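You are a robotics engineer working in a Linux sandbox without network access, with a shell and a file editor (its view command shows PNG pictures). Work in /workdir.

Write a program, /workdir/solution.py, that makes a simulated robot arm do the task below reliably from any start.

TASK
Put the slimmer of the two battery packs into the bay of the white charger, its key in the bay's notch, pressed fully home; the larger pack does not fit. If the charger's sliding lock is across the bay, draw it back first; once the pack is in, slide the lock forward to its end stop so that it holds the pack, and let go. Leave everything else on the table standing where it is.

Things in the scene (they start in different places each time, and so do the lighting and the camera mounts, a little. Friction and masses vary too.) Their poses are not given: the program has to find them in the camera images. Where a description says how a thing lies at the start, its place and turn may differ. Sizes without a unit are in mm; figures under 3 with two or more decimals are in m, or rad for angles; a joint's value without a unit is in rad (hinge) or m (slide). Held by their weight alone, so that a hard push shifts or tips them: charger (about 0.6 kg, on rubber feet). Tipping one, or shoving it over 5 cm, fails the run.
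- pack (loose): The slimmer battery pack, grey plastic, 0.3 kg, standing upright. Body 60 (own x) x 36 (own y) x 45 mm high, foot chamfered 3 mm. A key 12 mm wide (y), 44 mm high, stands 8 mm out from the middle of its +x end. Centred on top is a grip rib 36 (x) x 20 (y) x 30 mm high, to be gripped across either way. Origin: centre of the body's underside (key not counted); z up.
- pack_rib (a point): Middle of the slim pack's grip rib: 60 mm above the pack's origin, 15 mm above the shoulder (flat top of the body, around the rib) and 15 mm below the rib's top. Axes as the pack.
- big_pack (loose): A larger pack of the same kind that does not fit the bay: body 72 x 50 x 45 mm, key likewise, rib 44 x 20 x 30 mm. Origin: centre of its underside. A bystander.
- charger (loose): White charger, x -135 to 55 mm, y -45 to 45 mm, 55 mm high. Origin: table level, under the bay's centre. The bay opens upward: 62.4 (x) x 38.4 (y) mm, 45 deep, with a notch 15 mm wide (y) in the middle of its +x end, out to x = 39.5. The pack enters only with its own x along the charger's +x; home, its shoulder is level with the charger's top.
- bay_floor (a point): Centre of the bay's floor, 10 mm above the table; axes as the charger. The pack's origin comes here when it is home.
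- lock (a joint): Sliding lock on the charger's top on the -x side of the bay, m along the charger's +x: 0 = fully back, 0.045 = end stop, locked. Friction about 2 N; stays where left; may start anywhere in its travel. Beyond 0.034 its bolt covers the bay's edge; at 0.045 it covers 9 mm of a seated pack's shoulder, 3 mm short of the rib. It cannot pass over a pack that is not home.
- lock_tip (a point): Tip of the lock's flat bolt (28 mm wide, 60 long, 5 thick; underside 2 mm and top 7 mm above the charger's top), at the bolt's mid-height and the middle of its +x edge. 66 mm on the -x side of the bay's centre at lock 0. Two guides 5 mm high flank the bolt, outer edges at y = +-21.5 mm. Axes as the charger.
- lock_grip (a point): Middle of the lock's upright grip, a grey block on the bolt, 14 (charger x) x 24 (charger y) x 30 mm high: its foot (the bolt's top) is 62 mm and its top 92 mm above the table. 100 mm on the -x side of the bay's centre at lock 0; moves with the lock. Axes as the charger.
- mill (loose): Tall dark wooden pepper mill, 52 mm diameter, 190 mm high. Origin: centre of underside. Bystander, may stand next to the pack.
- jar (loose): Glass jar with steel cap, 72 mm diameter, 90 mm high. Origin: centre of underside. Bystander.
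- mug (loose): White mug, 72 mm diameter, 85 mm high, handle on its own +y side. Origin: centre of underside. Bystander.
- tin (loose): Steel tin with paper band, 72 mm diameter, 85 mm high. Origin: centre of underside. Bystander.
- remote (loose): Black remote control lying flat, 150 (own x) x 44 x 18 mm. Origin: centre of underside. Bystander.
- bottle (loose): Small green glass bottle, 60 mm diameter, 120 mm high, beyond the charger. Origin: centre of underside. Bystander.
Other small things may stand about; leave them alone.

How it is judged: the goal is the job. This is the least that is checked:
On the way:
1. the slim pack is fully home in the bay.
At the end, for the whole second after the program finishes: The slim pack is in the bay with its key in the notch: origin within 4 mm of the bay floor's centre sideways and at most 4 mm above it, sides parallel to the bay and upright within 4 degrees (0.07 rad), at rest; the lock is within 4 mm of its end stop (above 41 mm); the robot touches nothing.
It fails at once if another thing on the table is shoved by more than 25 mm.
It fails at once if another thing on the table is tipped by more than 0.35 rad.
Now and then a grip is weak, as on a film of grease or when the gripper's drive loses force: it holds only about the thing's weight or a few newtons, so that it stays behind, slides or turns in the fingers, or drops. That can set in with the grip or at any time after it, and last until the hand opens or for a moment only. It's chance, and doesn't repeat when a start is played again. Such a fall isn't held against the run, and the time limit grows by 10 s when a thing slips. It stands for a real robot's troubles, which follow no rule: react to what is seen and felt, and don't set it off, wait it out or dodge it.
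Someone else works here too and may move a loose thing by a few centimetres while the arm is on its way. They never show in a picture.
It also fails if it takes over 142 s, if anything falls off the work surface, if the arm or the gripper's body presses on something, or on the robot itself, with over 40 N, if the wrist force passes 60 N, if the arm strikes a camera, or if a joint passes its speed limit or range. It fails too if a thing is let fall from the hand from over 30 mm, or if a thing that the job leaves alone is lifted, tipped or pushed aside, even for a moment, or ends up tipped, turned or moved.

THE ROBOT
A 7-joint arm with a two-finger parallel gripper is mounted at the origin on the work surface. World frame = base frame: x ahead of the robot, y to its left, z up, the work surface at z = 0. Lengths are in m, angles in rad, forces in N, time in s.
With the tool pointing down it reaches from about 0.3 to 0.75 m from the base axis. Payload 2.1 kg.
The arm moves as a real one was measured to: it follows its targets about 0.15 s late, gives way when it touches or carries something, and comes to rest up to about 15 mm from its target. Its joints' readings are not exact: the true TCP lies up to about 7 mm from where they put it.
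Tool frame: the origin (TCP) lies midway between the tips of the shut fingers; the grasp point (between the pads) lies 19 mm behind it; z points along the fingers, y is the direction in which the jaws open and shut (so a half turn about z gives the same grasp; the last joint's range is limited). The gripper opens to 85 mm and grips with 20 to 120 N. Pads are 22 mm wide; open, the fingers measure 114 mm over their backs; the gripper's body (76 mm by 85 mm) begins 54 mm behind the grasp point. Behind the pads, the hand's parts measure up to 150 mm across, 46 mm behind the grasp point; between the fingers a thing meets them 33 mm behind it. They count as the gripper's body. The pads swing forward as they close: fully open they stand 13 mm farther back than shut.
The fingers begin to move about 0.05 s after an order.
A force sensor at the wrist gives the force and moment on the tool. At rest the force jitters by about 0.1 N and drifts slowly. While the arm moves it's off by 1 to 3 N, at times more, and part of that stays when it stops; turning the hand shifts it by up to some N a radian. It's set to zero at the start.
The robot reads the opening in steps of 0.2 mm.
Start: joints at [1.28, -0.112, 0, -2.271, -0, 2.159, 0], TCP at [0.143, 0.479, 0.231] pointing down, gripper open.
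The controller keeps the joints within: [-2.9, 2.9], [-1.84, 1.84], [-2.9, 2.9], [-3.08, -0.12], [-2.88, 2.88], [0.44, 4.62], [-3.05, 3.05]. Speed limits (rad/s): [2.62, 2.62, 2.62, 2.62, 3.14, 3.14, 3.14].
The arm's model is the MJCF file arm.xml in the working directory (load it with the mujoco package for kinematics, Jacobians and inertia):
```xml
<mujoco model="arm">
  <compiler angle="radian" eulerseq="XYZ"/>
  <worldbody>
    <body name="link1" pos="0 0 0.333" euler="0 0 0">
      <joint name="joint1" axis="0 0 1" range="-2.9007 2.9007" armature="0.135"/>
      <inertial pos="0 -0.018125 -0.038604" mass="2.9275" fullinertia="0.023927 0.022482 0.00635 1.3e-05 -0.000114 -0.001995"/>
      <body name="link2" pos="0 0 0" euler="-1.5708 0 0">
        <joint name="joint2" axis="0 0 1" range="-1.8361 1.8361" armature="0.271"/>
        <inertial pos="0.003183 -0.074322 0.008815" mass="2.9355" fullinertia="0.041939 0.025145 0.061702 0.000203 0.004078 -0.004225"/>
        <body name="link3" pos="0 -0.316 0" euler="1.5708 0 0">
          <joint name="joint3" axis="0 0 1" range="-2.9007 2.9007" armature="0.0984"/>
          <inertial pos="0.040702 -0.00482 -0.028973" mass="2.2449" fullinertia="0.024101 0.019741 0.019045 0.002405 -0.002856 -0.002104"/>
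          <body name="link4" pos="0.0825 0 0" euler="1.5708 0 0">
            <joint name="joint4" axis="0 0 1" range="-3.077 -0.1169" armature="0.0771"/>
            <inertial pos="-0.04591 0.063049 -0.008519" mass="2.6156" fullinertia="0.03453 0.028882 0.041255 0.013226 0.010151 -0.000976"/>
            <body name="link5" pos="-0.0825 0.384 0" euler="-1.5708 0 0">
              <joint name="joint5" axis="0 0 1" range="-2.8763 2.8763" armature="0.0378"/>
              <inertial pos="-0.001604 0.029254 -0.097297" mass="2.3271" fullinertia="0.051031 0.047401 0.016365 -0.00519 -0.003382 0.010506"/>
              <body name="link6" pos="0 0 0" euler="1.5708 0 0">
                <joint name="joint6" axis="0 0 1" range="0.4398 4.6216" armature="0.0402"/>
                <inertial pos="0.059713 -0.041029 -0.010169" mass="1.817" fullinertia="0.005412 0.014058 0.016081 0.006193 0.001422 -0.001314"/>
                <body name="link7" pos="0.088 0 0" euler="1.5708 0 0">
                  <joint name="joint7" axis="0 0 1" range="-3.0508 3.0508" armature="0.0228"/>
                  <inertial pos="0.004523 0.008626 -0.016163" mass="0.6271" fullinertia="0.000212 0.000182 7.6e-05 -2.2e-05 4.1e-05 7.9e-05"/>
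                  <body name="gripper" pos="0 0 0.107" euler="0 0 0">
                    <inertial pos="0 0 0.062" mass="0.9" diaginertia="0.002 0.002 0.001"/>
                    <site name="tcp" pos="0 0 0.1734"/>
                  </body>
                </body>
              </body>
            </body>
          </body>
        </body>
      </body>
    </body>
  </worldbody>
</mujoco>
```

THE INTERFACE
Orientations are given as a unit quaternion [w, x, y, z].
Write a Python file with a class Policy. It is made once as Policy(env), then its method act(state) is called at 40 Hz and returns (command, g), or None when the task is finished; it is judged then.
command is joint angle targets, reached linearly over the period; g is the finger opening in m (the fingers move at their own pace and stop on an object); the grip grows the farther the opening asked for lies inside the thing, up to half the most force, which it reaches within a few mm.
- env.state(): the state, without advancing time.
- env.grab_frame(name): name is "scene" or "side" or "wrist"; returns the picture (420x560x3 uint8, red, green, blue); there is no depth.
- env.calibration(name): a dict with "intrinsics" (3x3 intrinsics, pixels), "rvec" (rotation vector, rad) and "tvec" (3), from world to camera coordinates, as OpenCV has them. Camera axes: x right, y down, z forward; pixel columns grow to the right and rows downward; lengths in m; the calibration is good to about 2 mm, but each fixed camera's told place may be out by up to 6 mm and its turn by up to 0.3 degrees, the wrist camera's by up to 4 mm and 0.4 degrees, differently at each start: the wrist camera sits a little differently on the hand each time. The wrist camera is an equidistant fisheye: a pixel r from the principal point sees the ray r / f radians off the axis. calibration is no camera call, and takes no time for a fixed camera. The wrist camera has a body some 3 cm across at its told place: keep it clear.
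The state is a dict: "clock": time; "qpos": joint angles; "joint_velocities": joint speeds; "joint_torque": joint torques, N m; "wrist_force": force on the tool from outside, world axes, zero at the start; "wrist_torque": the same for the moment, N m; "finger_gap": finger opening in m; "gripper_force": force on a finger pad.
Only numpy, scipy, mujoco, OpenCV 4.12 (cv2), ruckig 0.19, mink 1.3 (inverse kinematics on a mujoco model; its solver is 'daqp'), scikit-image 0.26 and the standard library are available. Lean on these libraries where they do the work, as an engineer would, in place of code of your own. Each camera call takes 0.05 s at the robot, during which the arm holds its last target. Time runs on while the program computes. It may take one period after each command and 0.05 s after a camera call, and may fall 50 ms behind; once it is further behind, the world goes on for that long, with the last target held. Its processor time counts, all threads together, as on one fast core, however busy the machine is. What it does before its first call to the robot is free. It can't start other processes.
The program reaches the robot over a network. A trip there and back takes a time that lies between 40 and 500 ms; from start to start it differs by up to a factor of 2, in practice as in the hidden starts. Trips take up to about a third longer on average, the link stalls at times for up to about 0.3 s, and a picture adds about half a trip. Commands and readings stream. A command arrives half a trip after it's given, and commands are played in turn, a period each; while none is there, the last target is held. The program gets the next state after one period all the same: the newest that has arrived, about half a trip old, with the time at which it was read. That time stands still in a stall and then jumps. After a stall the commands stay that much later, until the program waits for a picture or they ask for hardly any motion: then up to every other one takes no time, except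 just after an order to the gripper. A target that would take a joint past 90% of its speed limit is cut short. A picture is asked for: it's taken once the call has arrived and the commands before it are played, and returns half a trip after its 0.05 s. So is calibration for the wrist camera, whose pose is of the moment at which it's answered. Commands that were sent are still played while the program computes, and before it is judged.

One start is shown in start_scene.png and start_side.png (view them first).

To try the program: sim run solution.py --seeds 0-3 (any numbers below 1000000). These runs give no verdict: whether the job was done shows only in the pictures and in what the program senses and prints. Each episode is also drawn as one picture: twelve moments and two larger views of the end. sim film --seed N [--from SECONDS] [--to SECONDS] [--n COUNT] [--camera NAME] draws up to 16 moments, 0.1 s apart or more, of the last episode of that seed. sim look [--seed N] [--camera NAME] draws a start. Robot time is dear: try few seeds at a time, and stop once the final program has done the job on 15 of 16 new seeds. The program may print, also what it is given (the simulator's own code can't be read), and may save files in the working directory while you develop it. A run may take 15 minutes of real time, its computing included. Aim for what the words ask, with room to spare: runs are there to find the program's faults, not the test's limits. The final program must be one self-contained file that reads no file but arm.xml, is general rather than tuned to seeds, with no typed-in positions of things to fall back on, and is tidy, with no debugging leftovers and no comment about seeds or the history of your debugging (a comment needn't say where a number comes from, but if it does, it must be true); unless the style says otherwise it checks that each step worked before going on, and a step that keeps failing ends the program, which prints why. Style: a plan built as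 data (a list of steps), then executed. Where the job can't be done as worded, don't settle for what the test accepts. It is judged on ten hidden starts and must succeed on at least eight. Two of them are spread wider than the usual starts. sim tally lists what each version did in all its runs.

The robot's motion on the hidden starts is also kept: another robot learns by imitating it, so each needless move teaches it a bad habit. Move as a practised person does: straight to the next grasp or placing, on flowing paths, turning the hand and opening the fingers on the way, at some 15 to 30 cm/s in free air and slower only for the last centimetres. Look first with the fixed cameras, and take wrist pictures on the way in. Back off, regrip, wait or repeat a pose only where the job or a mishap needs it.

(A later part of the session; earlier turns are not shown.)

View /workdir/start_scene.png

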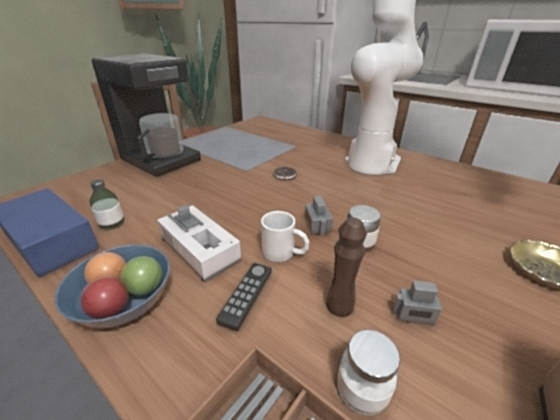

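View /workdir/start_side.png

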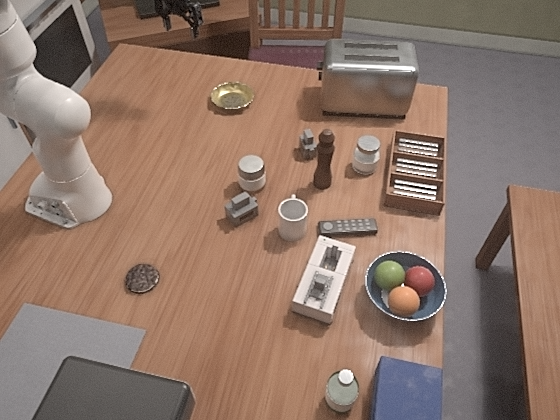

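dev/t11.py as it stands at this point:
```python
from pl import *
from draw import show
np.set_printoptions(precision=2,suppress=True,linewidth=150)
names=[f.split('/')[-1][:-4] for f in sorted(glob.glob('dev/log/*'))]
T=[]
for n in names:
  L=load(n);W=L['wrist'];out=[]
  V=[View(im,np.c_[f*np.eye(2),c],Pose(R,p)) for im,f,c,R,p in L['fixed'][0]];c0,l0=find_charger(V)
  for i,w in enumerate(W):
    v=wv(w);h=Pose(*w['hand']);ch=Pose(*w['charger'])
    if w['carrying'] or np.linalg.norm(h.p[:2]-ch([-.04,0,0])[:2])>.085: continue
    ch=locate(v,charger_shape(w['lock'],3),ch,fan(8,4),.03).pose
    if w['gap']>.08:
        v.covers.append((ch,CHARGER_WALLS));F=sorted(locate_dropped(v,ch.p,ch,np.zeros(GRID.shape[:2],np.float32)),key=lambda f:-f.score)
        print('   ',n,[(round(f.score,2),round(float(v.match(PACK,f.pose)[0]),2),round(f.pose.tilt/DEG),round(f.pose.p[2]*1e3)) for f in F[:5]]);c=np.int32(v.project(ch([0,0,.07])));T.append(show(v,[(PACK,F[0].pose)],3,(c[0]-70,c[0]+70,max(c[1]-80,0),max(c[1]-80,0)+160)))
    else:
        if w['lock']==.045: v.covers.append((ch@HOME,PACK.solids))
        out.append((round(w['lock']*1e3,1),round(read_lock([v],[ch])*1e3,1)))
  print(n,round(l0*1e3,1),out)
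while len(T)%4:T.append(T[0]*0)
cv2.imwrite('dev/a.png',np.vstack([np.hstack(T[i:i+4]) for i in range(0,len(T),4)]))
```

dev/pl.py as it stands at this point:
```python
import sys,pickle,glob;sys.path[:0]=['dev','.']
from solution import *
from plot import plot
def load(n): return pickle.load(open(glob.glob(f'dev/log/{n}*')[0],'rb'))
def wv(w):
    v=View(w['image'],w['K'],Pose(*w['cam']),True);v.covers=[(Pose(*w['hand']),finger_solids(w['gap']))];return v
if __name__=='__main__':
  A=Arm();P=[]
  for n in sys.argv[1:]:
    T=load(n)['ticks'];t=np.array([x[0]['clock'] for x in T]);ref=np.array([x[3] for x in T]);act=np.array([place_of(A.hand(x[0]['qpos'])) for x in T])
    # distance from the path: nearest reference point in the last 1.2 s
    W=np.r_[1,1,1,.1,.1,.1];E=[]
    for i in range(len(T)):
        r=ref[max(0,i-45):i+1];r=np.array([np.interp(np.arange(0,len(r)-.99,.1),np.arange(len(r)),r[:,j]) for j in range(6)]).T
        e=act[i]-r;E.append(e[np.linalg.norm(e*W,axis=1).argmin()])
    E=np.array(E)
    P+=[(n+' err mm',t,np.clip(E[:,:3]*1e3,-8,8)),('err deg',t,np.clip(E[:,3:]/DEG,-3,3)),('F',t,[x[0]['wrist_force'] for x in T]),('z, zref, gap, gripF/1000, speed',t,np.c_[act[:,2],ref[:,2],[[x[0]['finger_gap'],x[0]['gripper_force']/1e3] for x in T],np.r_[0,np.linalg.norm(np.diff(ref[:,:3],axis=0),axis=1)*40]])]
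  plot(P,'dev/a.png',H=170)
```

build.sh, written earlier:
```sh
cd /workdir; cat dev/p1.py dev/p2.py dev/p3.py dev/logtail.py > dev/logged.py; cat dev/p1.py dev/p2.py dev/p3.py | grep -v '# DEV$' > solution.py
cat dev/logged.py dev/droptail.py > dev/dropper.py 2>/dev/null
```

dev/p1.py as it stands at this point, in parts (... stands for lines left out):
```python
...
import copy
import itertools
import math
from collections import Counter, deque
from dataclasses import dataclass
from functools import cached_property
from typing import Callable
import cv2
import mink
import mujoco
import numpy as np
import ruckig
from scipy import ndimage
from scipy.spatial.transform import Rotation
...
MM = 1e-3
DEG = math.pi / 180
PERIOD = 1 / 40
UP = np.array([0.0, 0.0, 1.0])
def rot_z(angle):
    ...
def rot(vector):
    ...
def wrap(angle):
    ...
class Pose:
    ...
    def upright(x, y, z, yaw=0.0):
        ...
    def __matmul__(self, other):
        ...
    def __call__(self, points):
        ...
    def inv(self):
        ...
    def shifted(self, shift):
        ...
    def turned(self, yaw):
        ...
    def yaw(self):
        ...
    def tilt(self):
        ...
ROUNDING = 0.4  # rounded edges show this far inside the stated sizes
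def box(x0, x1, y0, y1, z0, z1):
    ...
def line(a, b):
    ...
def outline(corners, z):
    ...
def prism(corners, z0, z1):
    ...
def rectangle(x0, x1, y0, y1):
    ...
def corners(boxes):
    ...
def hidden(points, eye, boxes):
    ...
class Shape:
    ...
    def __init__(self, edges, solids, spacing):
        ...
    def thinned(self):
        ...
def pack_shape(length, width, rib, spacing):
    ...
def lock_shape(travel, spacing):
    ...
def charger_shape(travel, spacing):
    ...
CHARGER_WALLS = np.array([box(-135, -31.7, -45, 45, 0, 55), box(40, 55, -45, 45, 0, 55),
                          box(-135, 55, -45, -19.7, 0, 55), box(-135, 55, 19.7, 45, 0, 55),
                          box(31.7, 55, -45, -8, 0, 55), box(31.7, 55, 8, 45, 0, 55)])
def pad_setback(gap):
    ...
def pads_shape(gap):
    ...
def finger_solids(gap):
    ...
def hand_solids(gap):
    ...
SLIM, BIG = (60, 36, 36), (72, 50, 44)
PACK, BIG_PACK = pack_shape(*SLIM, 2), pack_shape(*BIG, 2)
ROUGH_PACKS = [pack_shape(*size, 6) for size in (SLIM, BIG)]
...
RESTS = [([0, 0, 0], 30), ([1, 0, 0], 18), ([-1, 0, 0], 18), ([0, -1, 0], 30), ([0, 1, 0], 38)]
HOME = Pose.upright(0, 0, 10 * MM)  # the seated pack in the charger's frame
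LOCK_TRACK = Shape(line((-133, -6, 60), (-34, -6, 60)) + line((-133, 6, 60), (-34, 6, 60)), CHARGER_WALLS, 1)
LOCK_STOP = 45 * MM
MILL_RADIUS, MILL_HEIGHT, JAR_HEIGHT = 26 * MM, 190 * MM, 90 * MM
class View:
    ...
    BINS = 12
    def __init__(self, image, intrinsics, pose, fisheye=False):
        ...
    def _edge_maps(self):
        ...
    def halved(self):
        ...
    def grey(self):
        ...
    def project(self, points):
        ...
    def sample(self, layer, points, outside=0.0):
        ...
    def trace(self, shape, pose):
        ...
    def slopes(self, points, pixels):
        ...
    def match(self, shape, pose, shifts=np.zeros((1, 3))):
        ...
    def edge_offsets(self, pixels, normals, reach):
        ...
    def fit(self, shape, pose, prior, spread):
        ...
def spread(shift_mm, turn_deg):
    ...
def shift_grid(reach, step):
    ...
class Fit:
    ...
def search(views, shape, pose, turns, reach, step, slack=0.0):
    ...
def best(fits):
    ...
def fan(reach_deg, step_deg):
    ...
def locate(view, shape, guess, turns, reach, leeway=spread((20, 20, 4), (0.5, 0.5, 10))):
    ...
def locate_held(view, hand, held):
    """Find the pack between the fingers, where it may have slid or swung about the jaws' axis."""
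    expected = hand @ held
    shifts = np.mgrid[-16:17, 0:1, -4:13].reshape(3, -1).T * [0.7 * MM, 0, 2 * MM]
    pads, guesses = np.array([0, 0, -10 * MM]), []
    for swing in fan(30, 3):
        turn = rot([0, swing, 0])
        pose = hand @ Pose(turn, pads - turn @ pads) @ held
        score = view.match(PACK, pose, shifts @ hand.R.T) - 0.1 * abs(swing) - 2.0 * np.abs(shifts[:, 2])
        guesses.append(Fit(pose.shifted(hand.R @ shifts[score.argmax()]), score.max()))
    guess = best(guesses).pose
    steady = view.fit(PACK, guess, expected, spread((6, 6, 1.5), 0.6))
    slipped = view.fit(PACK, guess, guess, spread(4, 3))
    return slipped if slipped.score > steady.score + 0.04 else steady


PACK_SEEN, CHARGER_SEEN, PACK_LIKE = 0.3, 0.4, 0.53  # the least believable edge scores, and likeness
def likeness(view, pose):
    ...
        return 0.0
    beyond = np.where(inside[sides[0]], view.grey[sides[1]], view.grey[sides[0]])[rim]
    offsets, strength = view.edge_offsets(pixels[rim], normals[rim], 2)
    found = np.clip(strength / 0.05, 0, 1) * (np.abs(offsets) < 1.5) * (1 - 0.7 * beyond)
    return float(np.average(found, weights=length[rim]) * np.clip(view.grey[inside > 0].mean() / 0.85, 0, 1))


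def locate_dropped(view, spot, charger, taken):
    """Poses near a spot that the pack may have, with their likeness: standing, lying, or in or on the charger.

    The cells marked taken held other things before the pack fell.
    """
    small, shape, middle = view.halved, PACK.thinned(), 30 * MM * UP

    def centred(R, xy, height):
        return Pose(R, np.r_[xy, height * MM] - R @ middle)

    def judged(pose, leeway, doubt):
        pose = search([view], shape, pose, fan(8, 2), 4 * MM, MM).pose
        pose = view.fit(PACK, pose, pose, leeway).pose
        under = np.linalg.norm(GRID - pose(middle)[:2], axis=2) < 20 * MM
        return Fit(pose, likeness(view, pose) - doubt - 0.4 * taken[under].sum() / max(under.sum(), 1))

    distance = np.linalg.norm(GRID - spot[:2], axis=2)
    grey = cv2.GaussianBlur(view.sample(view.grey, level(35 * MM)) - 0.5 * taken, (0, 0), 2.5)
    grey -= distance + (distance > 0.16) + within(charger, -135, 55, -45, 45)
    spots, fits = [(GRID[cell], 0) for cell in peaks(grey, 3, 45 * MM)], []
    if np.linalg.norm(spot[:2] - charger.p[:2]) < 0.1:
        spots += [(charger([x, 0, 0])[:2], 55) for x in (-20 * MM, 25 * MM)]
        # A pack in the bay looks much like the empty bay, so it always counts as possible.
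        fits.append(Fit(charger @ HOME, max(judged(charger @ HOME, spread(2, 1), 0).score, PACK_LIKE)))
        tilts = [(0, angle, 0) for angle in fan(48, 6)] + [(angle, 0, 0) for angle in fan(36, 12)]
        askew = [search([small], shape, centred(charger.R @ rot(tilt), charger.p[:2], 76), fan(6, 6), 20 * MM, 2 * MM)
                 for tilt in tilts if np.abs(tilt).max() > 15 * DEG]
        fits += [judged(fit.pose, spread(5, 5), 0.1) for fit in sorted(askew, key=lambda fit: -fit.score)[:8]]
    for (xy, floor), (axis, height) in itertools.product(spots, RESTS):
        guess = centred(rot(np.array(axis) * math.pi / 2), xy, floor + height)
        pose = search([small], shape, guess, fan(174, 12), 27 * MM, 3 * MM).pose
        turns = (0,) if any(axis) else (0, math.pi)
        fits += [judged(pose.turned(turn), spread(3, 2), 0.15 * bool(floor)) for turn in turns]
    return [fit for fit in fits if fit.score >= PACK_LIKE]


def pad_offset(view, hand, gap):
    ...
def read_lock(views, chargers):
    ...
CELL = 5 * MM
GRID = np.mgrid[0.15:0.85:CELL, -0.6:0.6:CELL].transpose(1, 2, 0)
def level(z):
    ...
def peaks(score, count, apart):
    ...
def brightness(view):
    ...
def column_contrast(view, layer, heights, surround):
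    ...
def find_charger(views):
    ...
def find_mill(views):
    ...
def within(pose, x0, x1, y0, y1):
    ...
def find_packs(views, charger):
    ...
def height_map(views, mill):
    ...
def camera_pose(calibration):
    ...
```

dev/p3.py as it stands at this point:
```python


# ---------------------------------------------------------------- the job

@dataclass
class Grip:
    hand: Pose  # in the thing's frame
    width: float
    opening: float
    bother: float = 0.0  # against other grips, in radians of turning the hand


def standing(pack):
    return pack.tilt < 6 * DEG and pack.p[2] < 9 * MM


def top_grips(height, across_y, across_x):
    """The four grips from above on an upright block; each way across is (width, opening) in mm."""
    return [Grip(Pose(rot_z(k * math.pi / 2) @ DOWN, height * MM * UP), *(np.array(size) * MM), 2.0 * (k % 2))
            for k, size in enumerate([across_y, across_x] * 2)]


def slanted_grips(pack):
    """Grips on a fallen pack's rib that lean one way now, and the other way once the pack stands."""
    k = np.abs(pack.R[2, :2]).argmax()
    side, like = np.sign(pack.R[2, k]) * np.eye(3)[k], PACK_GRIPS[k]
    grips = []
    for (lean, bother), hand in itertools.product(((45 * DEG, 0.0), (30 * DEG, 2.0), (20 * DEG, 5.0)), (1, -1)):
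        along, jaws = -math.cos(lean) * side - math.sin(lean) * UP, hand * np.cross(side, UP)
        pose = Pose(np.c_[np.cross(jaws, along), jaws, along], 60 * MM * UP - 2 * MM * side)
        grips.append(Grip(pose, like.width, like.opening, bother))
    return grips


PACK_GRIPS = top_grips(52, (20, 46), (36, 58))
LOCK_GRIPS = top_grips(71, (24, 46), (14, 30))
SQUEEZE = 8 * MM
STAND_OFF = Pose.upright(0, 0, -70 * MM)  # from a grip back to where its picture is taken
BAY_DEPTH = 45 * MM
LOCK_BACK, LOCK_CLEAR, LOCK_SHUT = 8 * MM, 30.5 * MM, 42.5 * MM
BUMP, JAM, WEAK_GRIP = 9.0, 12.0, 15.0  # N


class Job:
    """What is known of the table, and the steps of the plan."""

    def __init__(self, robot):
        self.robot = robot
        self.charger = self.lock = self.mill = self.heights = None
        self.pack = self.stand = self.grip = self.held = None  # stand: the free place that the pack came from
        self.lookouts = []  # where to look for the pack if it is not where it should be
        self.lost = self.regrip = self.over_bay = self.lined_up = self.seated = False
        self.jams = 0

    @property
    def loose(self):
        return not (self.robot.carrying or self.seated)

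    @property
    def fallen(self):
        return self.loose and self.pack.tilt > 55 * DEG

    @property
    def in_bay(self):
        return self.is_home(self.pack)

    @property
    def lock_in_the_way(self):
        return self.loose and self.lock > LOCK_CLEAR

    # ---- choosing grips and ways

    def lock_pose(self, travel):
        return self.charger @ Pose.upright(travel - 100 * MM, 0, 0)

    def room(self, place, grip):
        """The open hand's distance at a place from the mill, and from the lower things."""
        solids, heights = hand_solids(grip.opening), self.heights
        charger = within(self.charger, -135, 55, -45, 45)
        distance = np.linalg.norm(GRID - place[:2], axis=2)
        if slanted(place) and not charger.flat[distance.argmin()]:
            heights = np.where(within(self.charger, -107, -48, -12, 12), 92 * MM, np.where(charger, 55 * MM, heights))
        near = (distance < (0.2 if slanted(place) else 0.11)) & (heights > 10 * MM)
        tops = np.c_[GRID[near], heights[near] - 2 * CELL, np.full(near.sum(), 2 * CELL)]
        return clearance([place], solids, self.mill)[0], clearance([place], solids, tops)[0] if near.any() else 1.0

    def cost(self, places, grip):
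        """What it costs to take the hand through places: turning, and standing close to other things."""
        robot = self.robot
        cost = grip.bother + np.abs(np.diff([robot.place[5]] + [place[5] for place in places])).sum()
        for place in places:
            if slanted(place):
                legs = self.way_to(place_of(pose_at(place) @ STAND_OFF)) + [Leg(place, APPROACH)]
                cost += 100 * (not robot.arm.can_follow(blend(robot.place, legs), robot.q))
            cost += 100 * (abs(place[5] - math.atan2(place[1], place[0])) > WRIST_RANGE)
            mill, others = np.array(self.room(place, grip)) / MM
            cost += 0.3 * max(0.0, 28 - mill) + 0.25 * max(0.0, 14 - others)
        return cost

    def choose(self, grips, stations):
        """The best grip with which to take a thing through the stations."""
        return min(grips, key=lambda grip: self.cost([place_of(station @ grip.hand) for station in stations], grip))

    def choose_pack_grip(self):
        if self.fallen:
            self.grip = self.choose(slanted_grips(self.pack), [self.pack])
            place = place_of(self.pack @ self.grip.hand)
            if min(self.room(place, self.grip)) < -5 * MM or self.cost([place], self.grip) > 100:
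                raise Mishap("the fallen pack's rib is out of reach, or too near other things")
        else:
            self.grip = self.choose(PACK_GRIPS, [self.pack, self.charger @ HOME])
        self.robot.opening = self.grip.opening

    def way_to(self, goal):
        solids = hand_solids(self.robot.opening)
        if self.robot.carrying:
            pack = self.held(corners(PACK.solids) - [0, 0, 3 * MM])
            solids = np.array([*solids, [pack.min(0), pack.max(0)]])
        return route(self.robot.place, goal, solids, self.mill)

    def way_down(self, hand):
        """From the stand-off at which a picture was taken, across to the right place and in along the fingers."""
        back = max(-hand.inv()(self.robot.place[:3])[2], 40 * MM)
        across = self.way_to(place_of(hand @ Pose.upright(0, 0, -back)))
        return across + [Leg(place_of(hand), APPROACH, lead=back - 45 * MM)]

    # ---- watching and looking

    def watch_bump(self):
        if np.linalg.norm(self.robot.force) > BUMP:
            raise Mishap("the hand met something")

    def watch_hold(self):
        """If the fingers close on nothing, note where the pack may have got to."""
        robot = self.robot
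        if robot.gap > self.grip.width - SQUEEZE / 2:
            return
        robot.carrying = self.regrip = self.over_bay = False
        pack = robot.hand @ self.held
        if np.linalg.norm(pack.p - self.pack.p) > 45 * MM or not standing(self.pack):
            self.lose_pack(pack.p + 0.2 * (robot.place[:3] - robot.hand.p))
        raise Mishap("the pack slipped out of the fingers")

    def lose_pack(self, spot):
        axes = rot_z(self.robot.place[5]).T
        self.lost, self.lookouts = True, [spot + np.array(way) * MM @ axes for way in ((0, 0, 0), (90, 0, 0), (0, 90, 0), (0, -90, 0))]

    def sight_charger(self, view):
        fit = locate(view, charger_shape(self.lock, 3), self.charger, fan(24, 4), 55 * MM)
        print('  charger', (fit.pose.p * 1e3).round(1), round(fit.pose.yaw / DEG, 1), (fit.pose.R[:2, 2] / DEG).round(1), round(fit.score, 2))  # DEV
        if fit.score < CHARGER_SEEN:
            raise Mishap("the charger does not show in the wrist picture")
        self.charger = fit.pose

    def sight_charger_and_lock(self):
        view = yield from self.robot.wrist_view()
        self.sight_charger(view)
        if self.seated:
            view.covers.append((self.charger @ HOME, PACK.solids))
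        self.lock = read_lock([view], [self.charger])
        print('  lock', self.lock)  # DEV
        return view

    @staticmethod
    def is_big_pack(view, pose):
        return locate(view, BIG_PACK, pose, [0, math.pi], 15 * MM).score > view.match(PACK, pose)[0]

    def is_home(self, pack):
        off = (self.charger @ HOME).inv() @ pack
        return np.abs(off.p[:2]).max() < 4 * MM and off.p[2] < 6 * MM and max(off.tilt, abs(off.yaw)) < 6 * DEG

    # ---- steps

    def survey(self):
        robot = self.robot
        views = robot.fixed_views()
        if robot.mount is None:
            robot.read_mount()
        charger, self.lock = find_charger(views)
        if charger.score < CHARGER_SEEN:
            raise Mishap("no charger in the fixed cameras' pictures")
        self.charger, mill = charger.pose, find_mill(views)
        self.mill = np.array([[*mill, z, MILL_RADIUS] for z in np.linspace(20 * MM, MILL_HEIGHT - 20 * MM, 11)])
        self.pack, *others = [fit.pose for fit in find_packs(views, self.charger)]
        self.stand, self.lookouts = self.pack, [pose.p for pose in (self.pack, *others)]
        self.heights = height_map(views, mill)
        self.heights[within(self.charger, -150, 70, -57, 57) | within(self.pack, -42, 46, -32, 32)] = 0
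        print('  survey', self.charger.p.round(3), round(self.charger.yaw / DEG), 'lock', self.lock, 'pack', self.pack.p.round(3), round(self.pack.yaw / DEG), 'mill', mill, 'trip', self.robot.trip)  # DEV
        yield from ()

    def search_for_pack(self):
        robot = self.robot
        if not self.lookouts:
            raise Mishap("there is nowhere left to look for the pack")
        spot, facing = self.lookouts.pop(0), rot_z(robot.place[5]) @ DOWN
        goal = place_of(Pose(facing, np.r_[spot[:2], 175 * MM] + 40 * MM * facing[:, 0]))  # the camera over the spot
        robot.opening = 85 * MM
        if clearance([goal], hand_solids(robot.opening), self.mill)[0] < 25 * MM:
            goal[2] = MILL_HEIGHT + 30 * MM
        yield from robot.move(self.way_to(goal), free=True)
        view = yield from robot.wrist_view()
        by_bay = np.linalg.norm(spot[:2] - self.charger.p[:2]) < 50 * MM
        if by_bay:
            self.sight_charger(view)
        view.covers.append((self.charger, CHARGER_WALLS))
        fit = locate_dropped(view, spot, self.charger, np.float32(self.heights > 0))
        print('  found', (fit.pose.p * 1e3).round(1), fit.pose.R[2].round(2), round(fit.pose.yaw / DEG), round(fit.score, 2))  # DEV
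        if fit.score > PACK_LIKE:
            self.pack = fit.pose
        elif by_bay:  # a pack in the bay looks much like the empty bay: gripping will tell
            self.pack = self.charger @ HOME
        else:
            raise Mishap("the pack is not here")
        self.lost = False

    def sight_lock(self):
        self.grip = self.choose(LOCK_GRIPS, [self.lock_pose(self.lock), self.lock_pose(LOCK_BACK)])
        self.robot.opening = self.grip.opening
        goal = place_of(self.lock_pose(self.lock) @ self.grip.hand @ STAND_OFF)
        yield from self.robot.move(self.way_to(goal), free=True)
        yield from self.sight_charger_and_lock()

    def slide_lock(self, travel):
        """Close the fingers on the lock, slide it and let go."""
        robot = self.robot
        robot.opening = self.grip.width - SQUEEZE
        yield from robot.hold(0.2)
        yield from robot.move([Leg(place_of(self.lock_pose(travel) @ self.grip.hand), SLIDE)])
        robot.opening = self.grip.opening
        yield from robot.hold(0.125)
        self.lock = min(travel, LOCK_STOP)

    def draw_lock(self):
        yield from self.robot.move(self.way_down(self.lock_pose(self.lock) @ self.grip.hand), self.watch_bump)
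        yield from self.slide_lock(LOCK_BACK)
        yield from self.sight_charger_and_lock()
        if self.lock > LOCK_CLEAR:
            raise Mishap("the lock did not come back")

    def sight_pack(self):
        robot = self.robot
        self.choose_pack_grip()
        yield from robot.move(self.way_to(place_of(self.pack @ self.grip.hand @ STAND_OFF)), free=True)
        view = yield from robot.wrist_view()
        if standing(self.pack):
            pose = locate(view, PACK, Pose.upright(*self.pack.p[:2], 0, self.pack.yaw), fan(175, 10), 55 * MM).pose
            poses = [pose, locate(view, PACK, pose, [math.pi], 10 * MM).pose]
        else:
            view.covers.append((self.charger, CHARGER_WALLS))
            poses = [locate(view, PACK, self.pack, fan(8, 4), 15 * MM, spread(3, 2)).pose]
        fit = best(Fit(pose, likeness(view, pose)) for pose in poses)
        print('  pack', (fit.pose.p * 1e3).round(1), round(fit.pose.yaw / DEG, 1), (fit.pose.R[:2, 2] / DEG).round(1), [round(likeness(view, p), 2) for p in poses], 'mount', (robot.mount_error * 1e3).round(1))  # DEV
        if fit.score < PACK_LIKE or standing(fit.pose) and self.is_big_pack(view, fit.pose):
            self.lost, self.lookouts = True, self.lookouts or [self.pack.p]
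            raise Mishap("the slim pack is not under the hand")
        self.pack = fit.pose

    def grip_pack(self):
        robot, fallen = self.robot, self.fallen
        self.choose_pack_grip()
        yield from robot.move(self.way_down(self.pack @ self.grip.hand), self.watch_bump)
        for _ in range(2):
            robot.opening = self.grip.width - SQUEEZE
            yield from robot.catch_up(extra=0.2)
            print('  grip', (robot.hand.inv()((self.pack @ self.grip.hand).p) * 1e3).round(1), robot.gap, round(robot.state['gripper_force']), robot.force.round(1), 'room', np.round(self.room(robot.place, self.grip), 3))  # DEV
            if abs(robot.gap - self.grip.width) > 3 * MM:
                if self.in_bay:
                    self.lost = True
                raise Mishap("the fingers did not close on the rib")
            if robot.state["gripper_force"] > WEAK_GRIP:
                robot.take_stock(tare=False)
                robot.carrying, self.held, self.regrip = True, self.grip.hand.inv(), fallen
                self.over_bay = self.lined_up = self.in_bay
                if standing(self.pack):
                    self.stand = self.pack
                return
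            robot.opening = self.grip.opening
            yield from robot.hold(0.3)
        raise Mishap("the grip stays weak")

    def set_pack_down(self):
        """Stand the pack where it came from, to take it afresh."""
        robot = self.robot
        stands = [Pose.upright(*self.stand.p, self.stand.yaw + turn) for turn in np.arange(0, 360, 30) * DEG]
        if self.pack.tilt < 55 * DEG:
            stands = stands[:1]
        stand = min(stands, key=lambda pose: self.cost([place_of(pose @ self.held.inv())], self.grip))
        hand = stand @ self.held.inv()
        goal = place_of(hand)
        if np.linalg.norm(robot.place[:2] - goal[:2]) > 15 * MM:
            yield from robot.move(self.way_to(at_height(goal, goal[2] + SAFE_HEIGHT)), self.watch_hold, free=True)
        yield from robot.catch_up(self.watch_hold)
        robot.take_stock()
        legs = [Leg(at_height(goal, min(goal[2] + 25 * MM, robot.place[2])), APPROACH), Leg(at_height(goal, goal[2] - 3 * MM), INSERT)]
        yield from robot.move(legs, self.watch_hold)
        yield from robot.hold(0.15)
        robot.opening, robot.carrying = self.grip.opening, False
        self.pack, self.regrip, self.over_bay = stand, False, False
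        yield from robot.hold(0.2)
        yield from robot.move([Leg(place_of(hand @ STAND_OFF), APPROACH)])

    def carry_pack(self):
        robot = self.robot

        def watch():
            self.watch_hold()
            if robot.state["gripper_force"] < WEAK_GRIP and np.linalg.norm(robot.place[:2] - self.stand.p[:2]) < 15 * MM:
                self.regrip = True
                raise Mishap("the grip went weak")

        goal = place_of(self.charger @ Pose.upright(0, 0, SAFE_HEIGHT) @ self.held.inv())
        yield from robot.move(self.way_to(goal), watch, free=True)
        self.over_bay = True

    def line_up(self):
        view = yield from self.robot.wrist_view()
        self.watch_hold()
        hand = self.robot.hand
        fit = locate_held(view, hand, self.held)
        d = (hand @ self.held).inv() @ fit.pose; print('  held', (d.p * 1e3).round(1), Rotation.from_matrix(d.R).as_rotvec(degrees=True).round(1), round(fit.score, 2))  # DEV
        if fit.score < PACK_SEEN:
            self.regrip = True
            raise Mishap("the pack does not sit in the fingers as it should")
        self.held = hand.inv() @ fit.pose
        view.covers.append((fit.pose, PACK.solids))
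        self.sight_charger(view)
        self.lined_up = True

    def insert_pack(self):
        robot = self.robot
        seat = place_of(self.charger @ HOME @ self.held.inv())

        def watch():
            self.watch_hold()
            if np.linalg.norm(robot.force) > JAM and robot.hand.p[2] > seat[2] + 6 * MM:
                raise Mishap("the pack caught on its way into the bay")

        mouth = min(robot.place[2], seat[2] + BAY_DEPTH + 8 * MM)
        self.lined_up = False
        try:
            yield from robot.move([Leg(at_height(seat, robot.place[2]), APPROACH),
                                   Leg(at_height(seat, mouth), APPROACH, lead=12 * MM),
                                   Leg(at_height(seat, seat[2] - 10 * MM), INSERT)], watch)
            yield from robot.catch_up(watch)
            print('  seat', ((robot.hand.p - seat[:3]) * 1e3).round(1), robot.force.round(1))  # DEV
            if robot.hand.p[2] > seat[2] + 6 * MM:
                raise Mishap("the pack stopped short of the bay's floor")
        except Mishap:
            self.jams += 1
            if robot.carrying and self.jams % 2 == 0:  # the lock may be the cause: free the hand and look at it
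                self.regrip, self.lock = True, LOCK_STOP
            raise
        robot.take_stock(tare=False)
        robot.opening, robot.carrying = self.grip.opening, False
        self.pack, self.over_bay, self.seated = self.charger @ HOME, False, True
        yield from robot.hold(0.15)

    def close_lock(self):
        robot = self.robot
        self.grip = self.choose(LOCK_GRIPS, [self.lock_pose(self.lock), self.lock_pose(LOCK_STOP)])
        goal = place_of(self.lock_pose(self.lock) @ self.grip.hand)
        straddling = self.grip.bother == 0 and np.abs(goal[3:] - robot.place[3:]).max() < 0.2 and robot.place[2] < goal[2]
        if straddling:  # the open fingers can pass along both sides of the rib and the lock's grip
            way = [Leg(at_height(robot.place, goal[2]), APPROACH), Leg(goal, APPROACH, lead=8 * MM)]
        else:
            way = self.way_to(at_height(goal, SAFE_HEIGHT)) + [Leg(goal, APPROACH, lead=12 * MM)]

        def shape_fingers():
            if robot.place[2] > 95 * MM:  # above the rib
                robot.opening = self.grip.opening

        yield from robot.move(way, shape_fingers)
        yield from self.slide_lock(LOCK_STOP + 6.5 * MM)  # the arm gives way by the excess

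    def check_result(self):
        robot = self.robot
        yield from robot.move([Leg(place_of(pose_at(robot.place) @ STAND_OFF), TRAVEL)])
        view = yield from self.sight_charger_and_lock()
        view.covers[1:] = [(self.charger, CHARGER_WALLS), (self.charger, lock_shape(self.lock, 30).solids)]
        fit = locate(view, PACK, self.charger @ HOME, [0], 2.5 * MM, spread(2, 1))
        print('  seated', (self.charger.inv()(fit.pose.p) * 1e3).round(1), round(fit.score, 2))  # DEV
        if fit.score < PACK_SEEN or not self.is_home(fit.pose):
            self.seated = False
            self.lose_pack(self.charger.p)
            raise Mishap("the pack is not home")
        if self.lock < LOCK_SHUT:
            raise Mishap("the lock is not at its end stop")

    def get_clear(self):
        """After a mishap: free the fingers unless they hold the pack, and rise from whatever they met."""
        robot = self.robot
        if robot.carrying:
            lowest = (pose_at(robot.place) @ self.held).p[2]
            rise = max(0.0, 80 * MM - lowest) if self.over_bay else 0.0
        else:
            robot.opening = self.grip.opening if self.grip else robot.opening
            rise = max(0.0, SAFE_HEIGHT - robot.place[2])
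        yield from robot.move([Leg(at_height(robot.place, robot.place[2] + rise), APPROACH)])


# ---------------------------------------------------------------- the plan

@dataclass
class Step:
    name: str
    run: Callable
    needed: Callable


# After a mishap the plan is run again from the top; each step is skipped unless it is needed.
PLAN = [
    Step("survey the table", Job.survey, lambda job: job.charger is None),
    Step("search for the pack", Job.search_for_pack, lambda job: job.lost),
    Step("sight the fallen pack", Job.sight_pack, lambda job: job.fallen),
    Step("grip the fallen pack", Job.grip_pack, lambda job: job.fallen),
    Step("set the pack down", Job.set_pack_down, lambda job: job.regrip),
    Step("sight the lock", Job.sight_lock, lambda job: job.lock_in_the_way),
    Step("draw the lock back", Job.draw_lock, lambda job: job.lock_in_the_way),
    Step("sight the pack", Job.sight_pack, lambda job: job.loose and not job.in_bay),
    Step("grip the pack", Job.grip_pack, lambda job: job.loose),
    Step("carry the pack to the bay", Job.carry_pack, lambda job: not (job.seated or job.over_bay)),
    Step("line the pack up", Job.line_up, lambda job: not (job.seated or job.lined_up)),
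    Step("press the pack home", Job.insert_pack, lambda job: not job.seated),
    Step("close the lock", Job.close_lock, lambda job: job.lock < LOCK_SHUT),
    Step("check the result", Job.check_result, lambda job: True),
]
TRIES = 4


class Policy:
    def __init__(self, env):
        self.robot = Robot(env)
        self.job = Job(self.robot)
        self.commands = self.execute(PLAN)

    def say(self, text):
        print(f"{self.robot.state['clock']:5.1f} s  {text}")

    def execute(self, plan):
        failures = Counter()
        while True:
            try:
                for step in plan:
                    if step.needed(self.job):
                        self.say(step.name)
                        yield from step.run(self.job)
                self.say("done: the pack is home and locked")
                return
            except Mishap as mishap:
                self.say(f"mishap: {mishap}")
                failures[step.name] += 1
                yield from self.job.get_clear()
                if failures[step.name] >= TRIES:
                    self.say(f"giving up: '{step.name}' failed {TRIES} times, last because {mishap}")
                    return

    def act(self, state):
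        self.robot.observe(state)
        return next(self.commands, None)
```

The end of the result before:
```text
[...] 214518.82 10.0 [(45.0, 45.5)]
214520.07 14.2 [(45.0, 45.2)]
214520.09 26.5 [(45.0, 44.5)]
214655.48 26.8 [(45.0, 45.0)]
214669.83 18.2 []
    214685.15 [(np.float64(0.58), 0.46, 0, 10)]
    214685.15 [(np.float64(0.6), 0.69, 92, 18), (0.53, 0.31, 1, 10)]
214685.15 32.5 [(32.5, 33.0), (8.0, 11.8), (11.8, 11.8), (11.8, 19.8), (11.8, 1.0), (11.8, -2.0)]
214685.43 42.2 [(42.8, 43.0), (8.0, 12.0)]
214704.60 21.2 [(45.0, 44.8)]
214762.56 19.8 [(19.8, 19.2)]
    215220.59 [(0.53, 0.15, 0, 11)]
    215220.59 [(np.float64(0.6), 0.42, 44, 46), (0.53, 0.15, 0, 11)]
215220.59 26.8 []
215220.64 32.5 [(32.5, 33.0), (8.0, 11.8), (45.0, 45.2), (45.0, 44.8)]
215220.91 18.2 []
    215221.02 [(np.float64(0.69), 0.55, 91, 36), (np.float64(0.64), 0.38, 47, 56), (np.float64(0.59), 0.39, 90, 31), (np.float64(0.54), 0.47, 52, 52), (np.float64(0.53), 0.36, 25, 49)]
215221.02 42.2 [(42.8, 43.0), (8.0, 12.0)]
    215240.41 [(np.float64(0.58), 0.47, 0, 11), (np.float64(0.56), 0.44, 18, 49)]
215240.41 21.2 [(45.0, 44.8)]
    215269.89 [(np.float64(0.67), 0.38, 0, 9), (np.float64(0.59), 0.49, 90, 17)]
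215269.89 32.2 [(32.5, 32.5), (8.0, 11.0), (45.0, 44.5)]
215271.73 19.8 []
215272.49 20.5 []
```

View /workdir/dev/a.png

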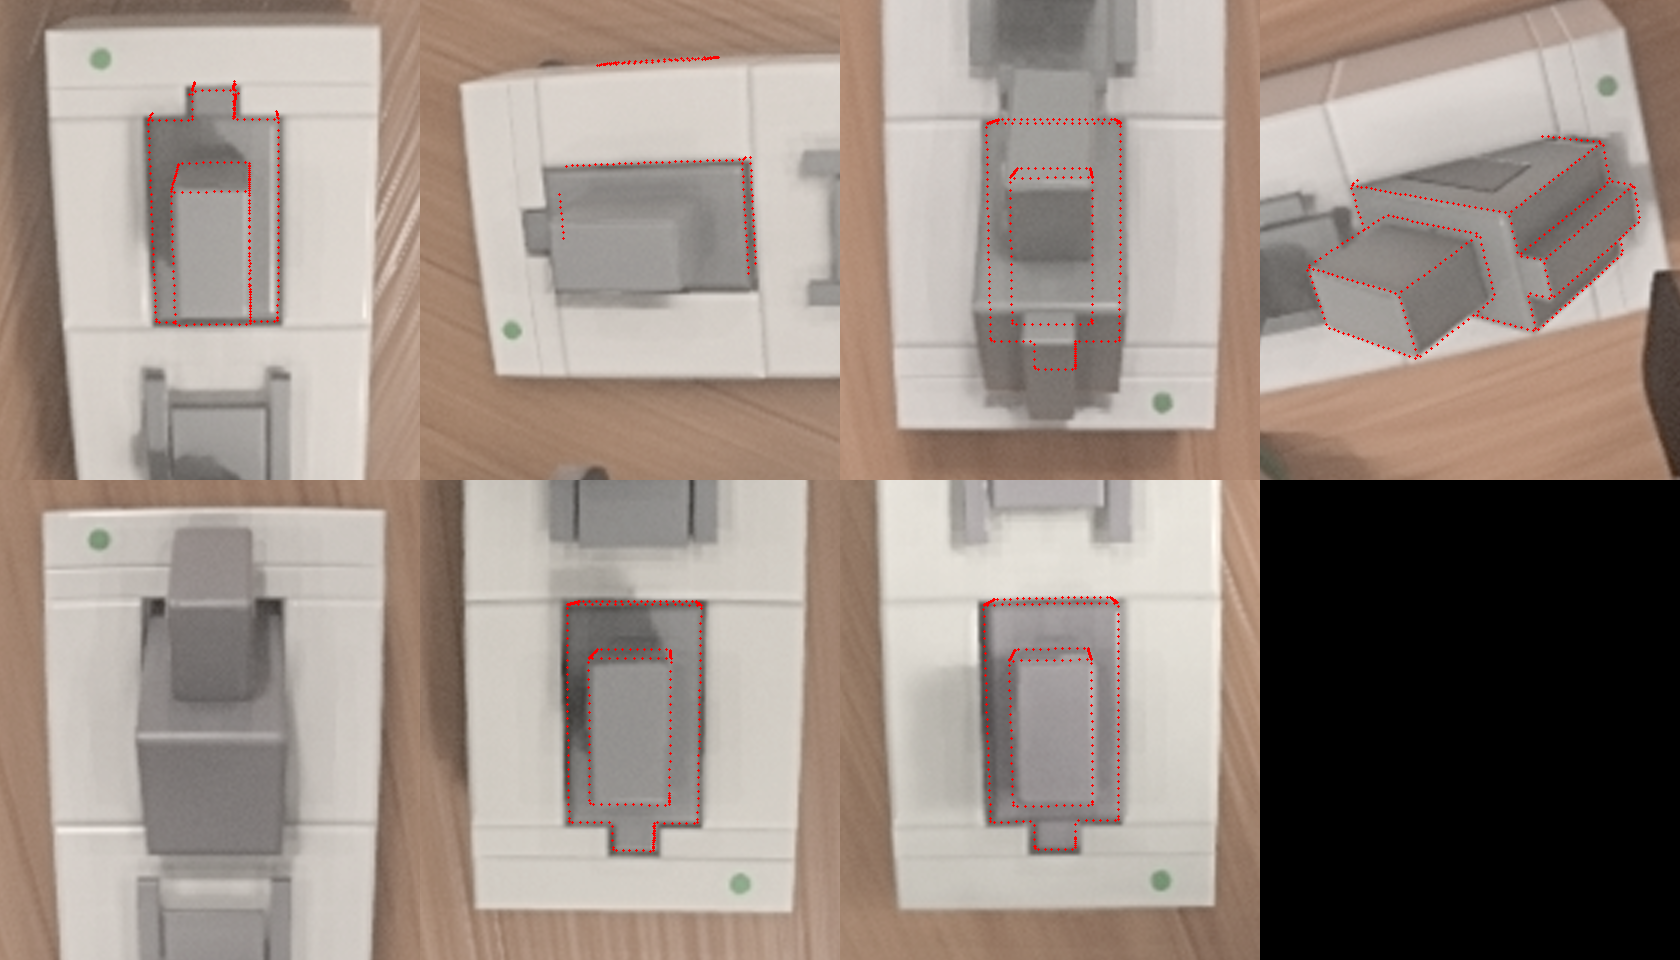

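```bash
cd /workdir; python - <<'E'
def sub(s,a,b):
    assert a in s,a
    return s.replace(a,b)
s=open('dev/p1.py').read()
s=sub(s,'''        return Fit(pose, likeness(view, pose) - doubt - 0.4 * taken[under].sum() / max(under.sum(), 1))
''','''        points = charger.inv()(pose(shape.points))[:, None]
        sunk = ((points > CHARGER_WALLS[:, 0] + 4 * MM) & (points < CHARGER_WALLS[:, 1] - 4 * MM)).all(2).any(1)
        doubt += 0.4 * taken[under].sum() / max(under.sum(), 1) + 5 * sunk.mean()
        return Fit(pose, likeness(view, pose) - doubt)
''')
s=sub(s,'''        # A pack in the bay looks much like the empty bay, so it always counts as possible.
        fits.append(Fit(charger @ HOME, max(judged(charger @ HOME, spread(2, 1), 0).score, PACK_LIKE)))
''','''        seated = locate(view, PACK, charger @ HOME, [0], 2.5 * MM, spread(2, 1))
        if seated.score > 0.25:  # so much like the empty bay that only gripping tells
            fits.append(Fit(charger @ HOME, max(likeness(view, seated.pose), PACK_LIKE + 0.1)))
''')
s=sub(s,"charger.p[:2], 76)","charger.p[:2], 69)").replace("spread(5, 5), 0.1) for fit","spread(5, 5), 0.05) for fit")
s=sub(s,'''    return slipped if slipped.score > steady.score + 0.04 else steady''','''    fit = slipped if slipped.score > steady.score + 0.04 else steady
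    pose = fit.pose @ Pose.upright(0, 0, 0, math.pi)
    backwards = view.fit(PACK, pose, pose, spread(1, 0.5))
    return backwards if backwards.score > fit.score + 0.03 else fit''')
s=sub(s,"where it may have slid or swung about the jaws' axis.","where it may have slid or swung, or have its key the other way.")
open('dev/p1.py','w').write(s)

s=open('dev/p3.py').read()
a=s.index('def slanted_grips');b=s.index('PACK_GRIPS =')
s=s[:a]+'''def lying(pack):
    return pack.tilt > 65 * DEG


def lying_grips(pack):
    """Grips on a lying pack's rib.

    The slanted ones lean one way now and the other way once the pack stands. The plumb ones fit
    into tighter places, but can only move the pack to where there is room for a slanted one.
    """
    k = np.abs(pack.R[2, :2]).argmax()
    side, like = np.sign(pack.R[2, k]) * np.eye(3)[k], PACK_GRIPS[k]
    grips = []
    for (lean, depth, bother), hand in itertools.product(((45 * DEG, 2, 0.0), (0.0, 2 + 6 * k, 5.0)), (1, -1)):
        along, jaws = -math.cos(lean) * side - math.sin(lean) * UP, hand * np.cross(side, UP)
        pose = Pose(np.c_[np.cross(jaws, along), jaws, along], (60 * UP - depth * side) * MM)
        grips.append(Grip(pose, like.width, like.opening, bother))
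    return grips


'''+s[b:]
s=sub(s,"self.pack.tilt > 55 * DEG","lying(self.pack)").replace("slanted_grips","lying_grips")
a=s.index('    def room(');b=s.index('    def cost(')
s=s[:a]+'''    def heights_with_charger(self):
        body = np.where(within(self.charger, -135, 55, -45, 45), 55 * MM, self.heights)
        return np.where(within(self.lock_pose(self.lock), -7, 7, -12, 12), 92 * MM, body)

    def room(self, place, grip):
        """The open hand's distance at a place from the mill, and from the lower things."""
        solids, distance = hand_solids(grip.opening), np.linalg.norm(GRID - place[:2], axis=2)
        on_charger = within(self.charger, -135, 55, -45, 45).flat[distance.argmin()]
        heights = self.heights if on_charger else self.heights_with_charger()
        near = (distance < (0.2 if slanted(place) else 0.11)) & (heights > 10 * MM)
        tops = np.c_[GRID[near], heights[near] - 2 * CELL, np.full(near.sum(), 2 * CELL)]
        return clearance([place], solids, self.mill)[0], clearance([place], solids, tops)[0] if near.any() else 1.0

    def clear_spot(self):
        """A place near the pack, in easy reach, with bare table around it."""
        from_mill = np.linalg.norm(GRID - self.mill[0, :2], axis=2) - 2 * MILL_RADIUS
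        space = np.minimum(ndimage.distance_transform_edt(self.heights_with_charger() == 0) * CELL, from_mill)
        score = np.minimum(space, 0.11) - 0.1 * np.linalg.norm(GRID - self.pack.p[:2], axis=2)
        score[np.abs(np.linalg.norm(GRID, axis=2) - 0.44) > 0.06] = -1
        return GRID[peaks(score, 1, 0)[0]]

'''+s[b:]
s=sub(s,"if min(self.room(place, self.grip)) < -5 * MM or","if min(self.room(place, self.grip)) < -8 * MM or")
s=sub(s,'''        fit = locate_dropped(view, spot, self.charger, np.float32(self.heights > 0))
''','''        fits = [fit for fit in locate_dropped(view, spot, self.charger, np.float32(self.heights > 0))
                if not any(alike(fit.pose, pose) for pose in self.mistaken)]
        if not fits:
            raise Mishap("the pack is not here")
        fit = best(fits)  # DEV
''')
a=s.index("        if fit.score > PACK_LIKE:");b=s.index("    def sight_lock")
s=s[:a]+'''        self.pack, self.lost = best(fits).pose, False
        self.lookouts.insert(0, spot)

'''+s[b:]
s=sub(s,'''        by_bay = np.linalg.norm(spot[:2] - self.charger.p[:2]) < 50 * MM
        if by_bay:
''','''        if np.linalg.norm(spot[:2] - self.charger.p[:2]) < 50 * MM:
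''')
s=sub(s,"def top_grips",'''def alike(a, b):
    off = a.inv() @ b
    return np.abs(off.p[:2]).max() < 4 * MM and abs(off.p[2]) < 7 * MM and max(off.tilt, abs(off.yaw)) < 6 * DEG


def top_grips''')
a=s.index("    def is_home");b=s.index("    # ---- steps")
s=s[:a]+s[b:]
s=s.replace("self.is_home(self.pack)","alike(self.charger @ HOME, self.pack)").replace("self.is_home(fit.pose)","alike(self.charger @ HOME, fit.pose)")
s=sub(s,"        self.lost = self.regrip","        self.mistaken = []  # poses at which it turned out not to be\n        self.lost = self.regrip")
s=sub(s,"        self.lost, self.lookouts = True, [spot + np.array(way) * MM @ axes for way in ((0, 0, 0), (90, 0, 0), (0, 90, 0), (0, -90, 0))]","""        self.lookouts = [spot + np.array([x, y, 0]) * MM @ axes for x, y in ((0, 0), (70, 0), (-30, 70), (-30, -70))]
        self.lost, self.mistaken = True, []

    def doubt_pack(self):
        self.mistaken.append(self.pack)
        self.lost, self.lookouts = True, self.lookouts or [self.pack.p]""")
s=sub(s,'''            self.lost, self.lookouts = True, self.lookouts or [self.pack.p]
            raise''','''            self.doubt_pack()
            raise''')
s=sub(s,'''                if self.in_bay:
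                    self.lost = True
''','''                if not standing(self.pack):
                    self.doubt_pack()
''')
s=sub(s,"fit = best(Fit(pose, likeness(view, pose)) for pose in poses)","pose = max(poses, key=lambda pose: likeness(view, pose) + view.match(PACK, pose)[0])\n        fit = Fit(pose, 0)  # DEV")
s=sub(s,"if fit.score < PACK_LIKE or standing(fit.pose) and self.is_big_pack(view, fit.pose):","if likeness(view, pose) < PACK_LIKE or standing(pose) and is_big_pack(view, pose):")
s=sub(s,"under the hand\")\n        self.pack = fit.pose","under the hand\")\n        self.pack = pose")
s=sub(s,'''    @staticmethod
    def is_big_pack(view, pose):
        return locate(view, BIG_PACK, pose, [0, math.pi], 15 * MM).score > view.match(PACK, pose)[0]

''','')
a=s.index('    def set_pack_down');b=s.index("        hand = stand @ self.held.inv()")
s=s[:a]+'''    def choose_stand(self):
        """Where to put the pack down: back where it stood, or at a clear spot if it was picked up lying."""
        if not lying(self.pack):
            return self.stand
        spot, turns = self.clear_spot(), np.arange(0, 360, 30) * DEG
        if self.grip.bother == 0:
            stands = [Pose.upright(*spot, 0, turn) for turn in turns]
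            return min(stands, key=lambda pose: self.cost([place_of(pose @ self.held.inv())], self.grip))

        def cost(pose):
            now = self.cost([place_of(pose @ self.held.inv())], self.grip)
            return now + 2 * min(self.cost([place_of(pose @ grip.hand)], grip) for grip in lying_grips(pose)[:2])

        return min((Pose(self.pack.R, np.r_[spot, self.pack.p[2]]).turned(turn) for turn in turns[::2]), key=cost)

    def set_pack_down(self):
        robot, stand = self.robot, self.choose_stand()
'''+s[b:]
s=sub(s,'''        yield from robot.catch_up(self.watch_hold)
        robot.take_stock()
        legs''','''        legs''')
s=sub(s,'''        self.held = hand.inv() @ fit.pose
''','''        backwards = abs(((hand @ self.held).inv() @ fit.pose).yaw) > math.pi / 2
        self.held = hand.inv() @ fit.pose
        if backwards:
            self.over_bay, self.stand = False, self.stand.turned(math.pi)
            raise Mishap("the pack's key points the other way")
''')
s=sub(s,"LOCK_STOP + 6.5 * MM","LOCK_STOP + 5 * MM")
s=sub(s,'''    Step("sight the fallen pack", Job.sight_pack, lambda job: job.fallen),
    Step("grip the fallen pack", Job.grip_pack, lambda job: job.fallen),
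    Step("set the pack down", Job.set_pack_down, lambda job: job.regrip),
''','''    *2 * [Step("sight the fallen pack", Job.sight_pack, lambda job: job.fallen),  # to a clear spot, then upright
          Step("grip the fallen pack", Job.grip_pack, lambda job: job.fallen),
          Step("set the pack down", Job.set_pack_down, lambda job: job.regrip)],
''')
s=sub(s,'''        robot = self.robot
        self.choose_pack_grip()
        yield from robot.move(self.way_to(place_of(self.pack''','''        robot = self.robot
        self.choose_pack_grip()
        yield from robot.move(self.way_to(place_of(self.pack''')
s=sub(s,'''    def carry_pack(self):
        robot = self.robot
''','''    def carry_pack(self):
        robot = self.robot
        if self.regrip:
            raise Mishap("the pack is still not upright")
''')
open('dev/p3.py','w').write(s)
s=open('dev/p1.py').read()
s=sub(s,"def locate_dropped",'''def is_big_pack(view, pose):
    return locate(view, BIG_PACK, pose, [0, math.pi], 15 * MM).score > view.match(PACK, pose)[0]


def locate_dropped''')
open('dev/p1.py','w').write(s)
E
sh dev/build.sh;  OMP_NUM_THREADS=1 python dev/t11.py | grep "^   " | sed 's/np.float64//g'; python - <<'E'
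import sys;sys.path[:0]=['dev','.']
from pl import *
for f in sorted(glob.glob('dev/log/*'))[3:]:
  for w in pickle.load(open(f,'rb'))['wrist']:
    if w['carrying']:
        v=wv(w);h=Pose(*w['hand']);e=Pose(*w['held']);a=locate_held(v,h,e);b=locate_held(v,h,e@Pose.upright(0,0,0,math.pi));p=a.pose@Pose.upright(0,0,0,math.pi)
        print(round(a.score,2),round(v.fit(PACK,p,p,spread(1,.5)).score,2),round(abs((a.pose.inv()@b.pose).yaw)/DEG),end=' | ')
E
```

```text
    214685.15 [((0.63), 0.47, 14, 35), (0.63, 0.46, 0, 10)]
    214685.15 [(0.63, 0.31, 1, 10)]
    215220.59 []
0.51 0.49 0 | 0.54 0.52 180 | 0.55 0.5 0 | 0.47 0.38 0 | 0.5 0.5 180 | 0.53 0.41 0 | 0.61 0.47 0 | 0.49 0.4 0 | 0.48 0.49 180 | 0.5 0.5 180 | 0.47 0.44 179 | 0.55 0.44 0 | 0.45 0.45 180 | 0.48 0.49 180 | 0.46 0.42 0 | 0.52 0.41 0 | 0.47 0.44 0 | 0.51 0.52 180 | 0.55 0.45 0 | 0.52 0.4 0 | 
Traceback (most recent call last):
  File "/workdir/dev/t11.py", line 15, in <module>
    print('   ',n,[(round(f.score,2),round(float(v.match(PACK,f.pose)[0]),2),round(f.pose.tilt/DEG),round(f.pose.p[2]*1e3)) for f in F[:5]]);c=np.int32(v.project(ch([0,0,.07])));T.append(show(v,[(PACK,F[0].pose)],3,(c[0]-70,c[0]+70,max(c[1]-80,0),max(c[1]-80,0)+160)))
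                                                                                                                                                                                                         ~^^^
IndexError: list index out of range
```

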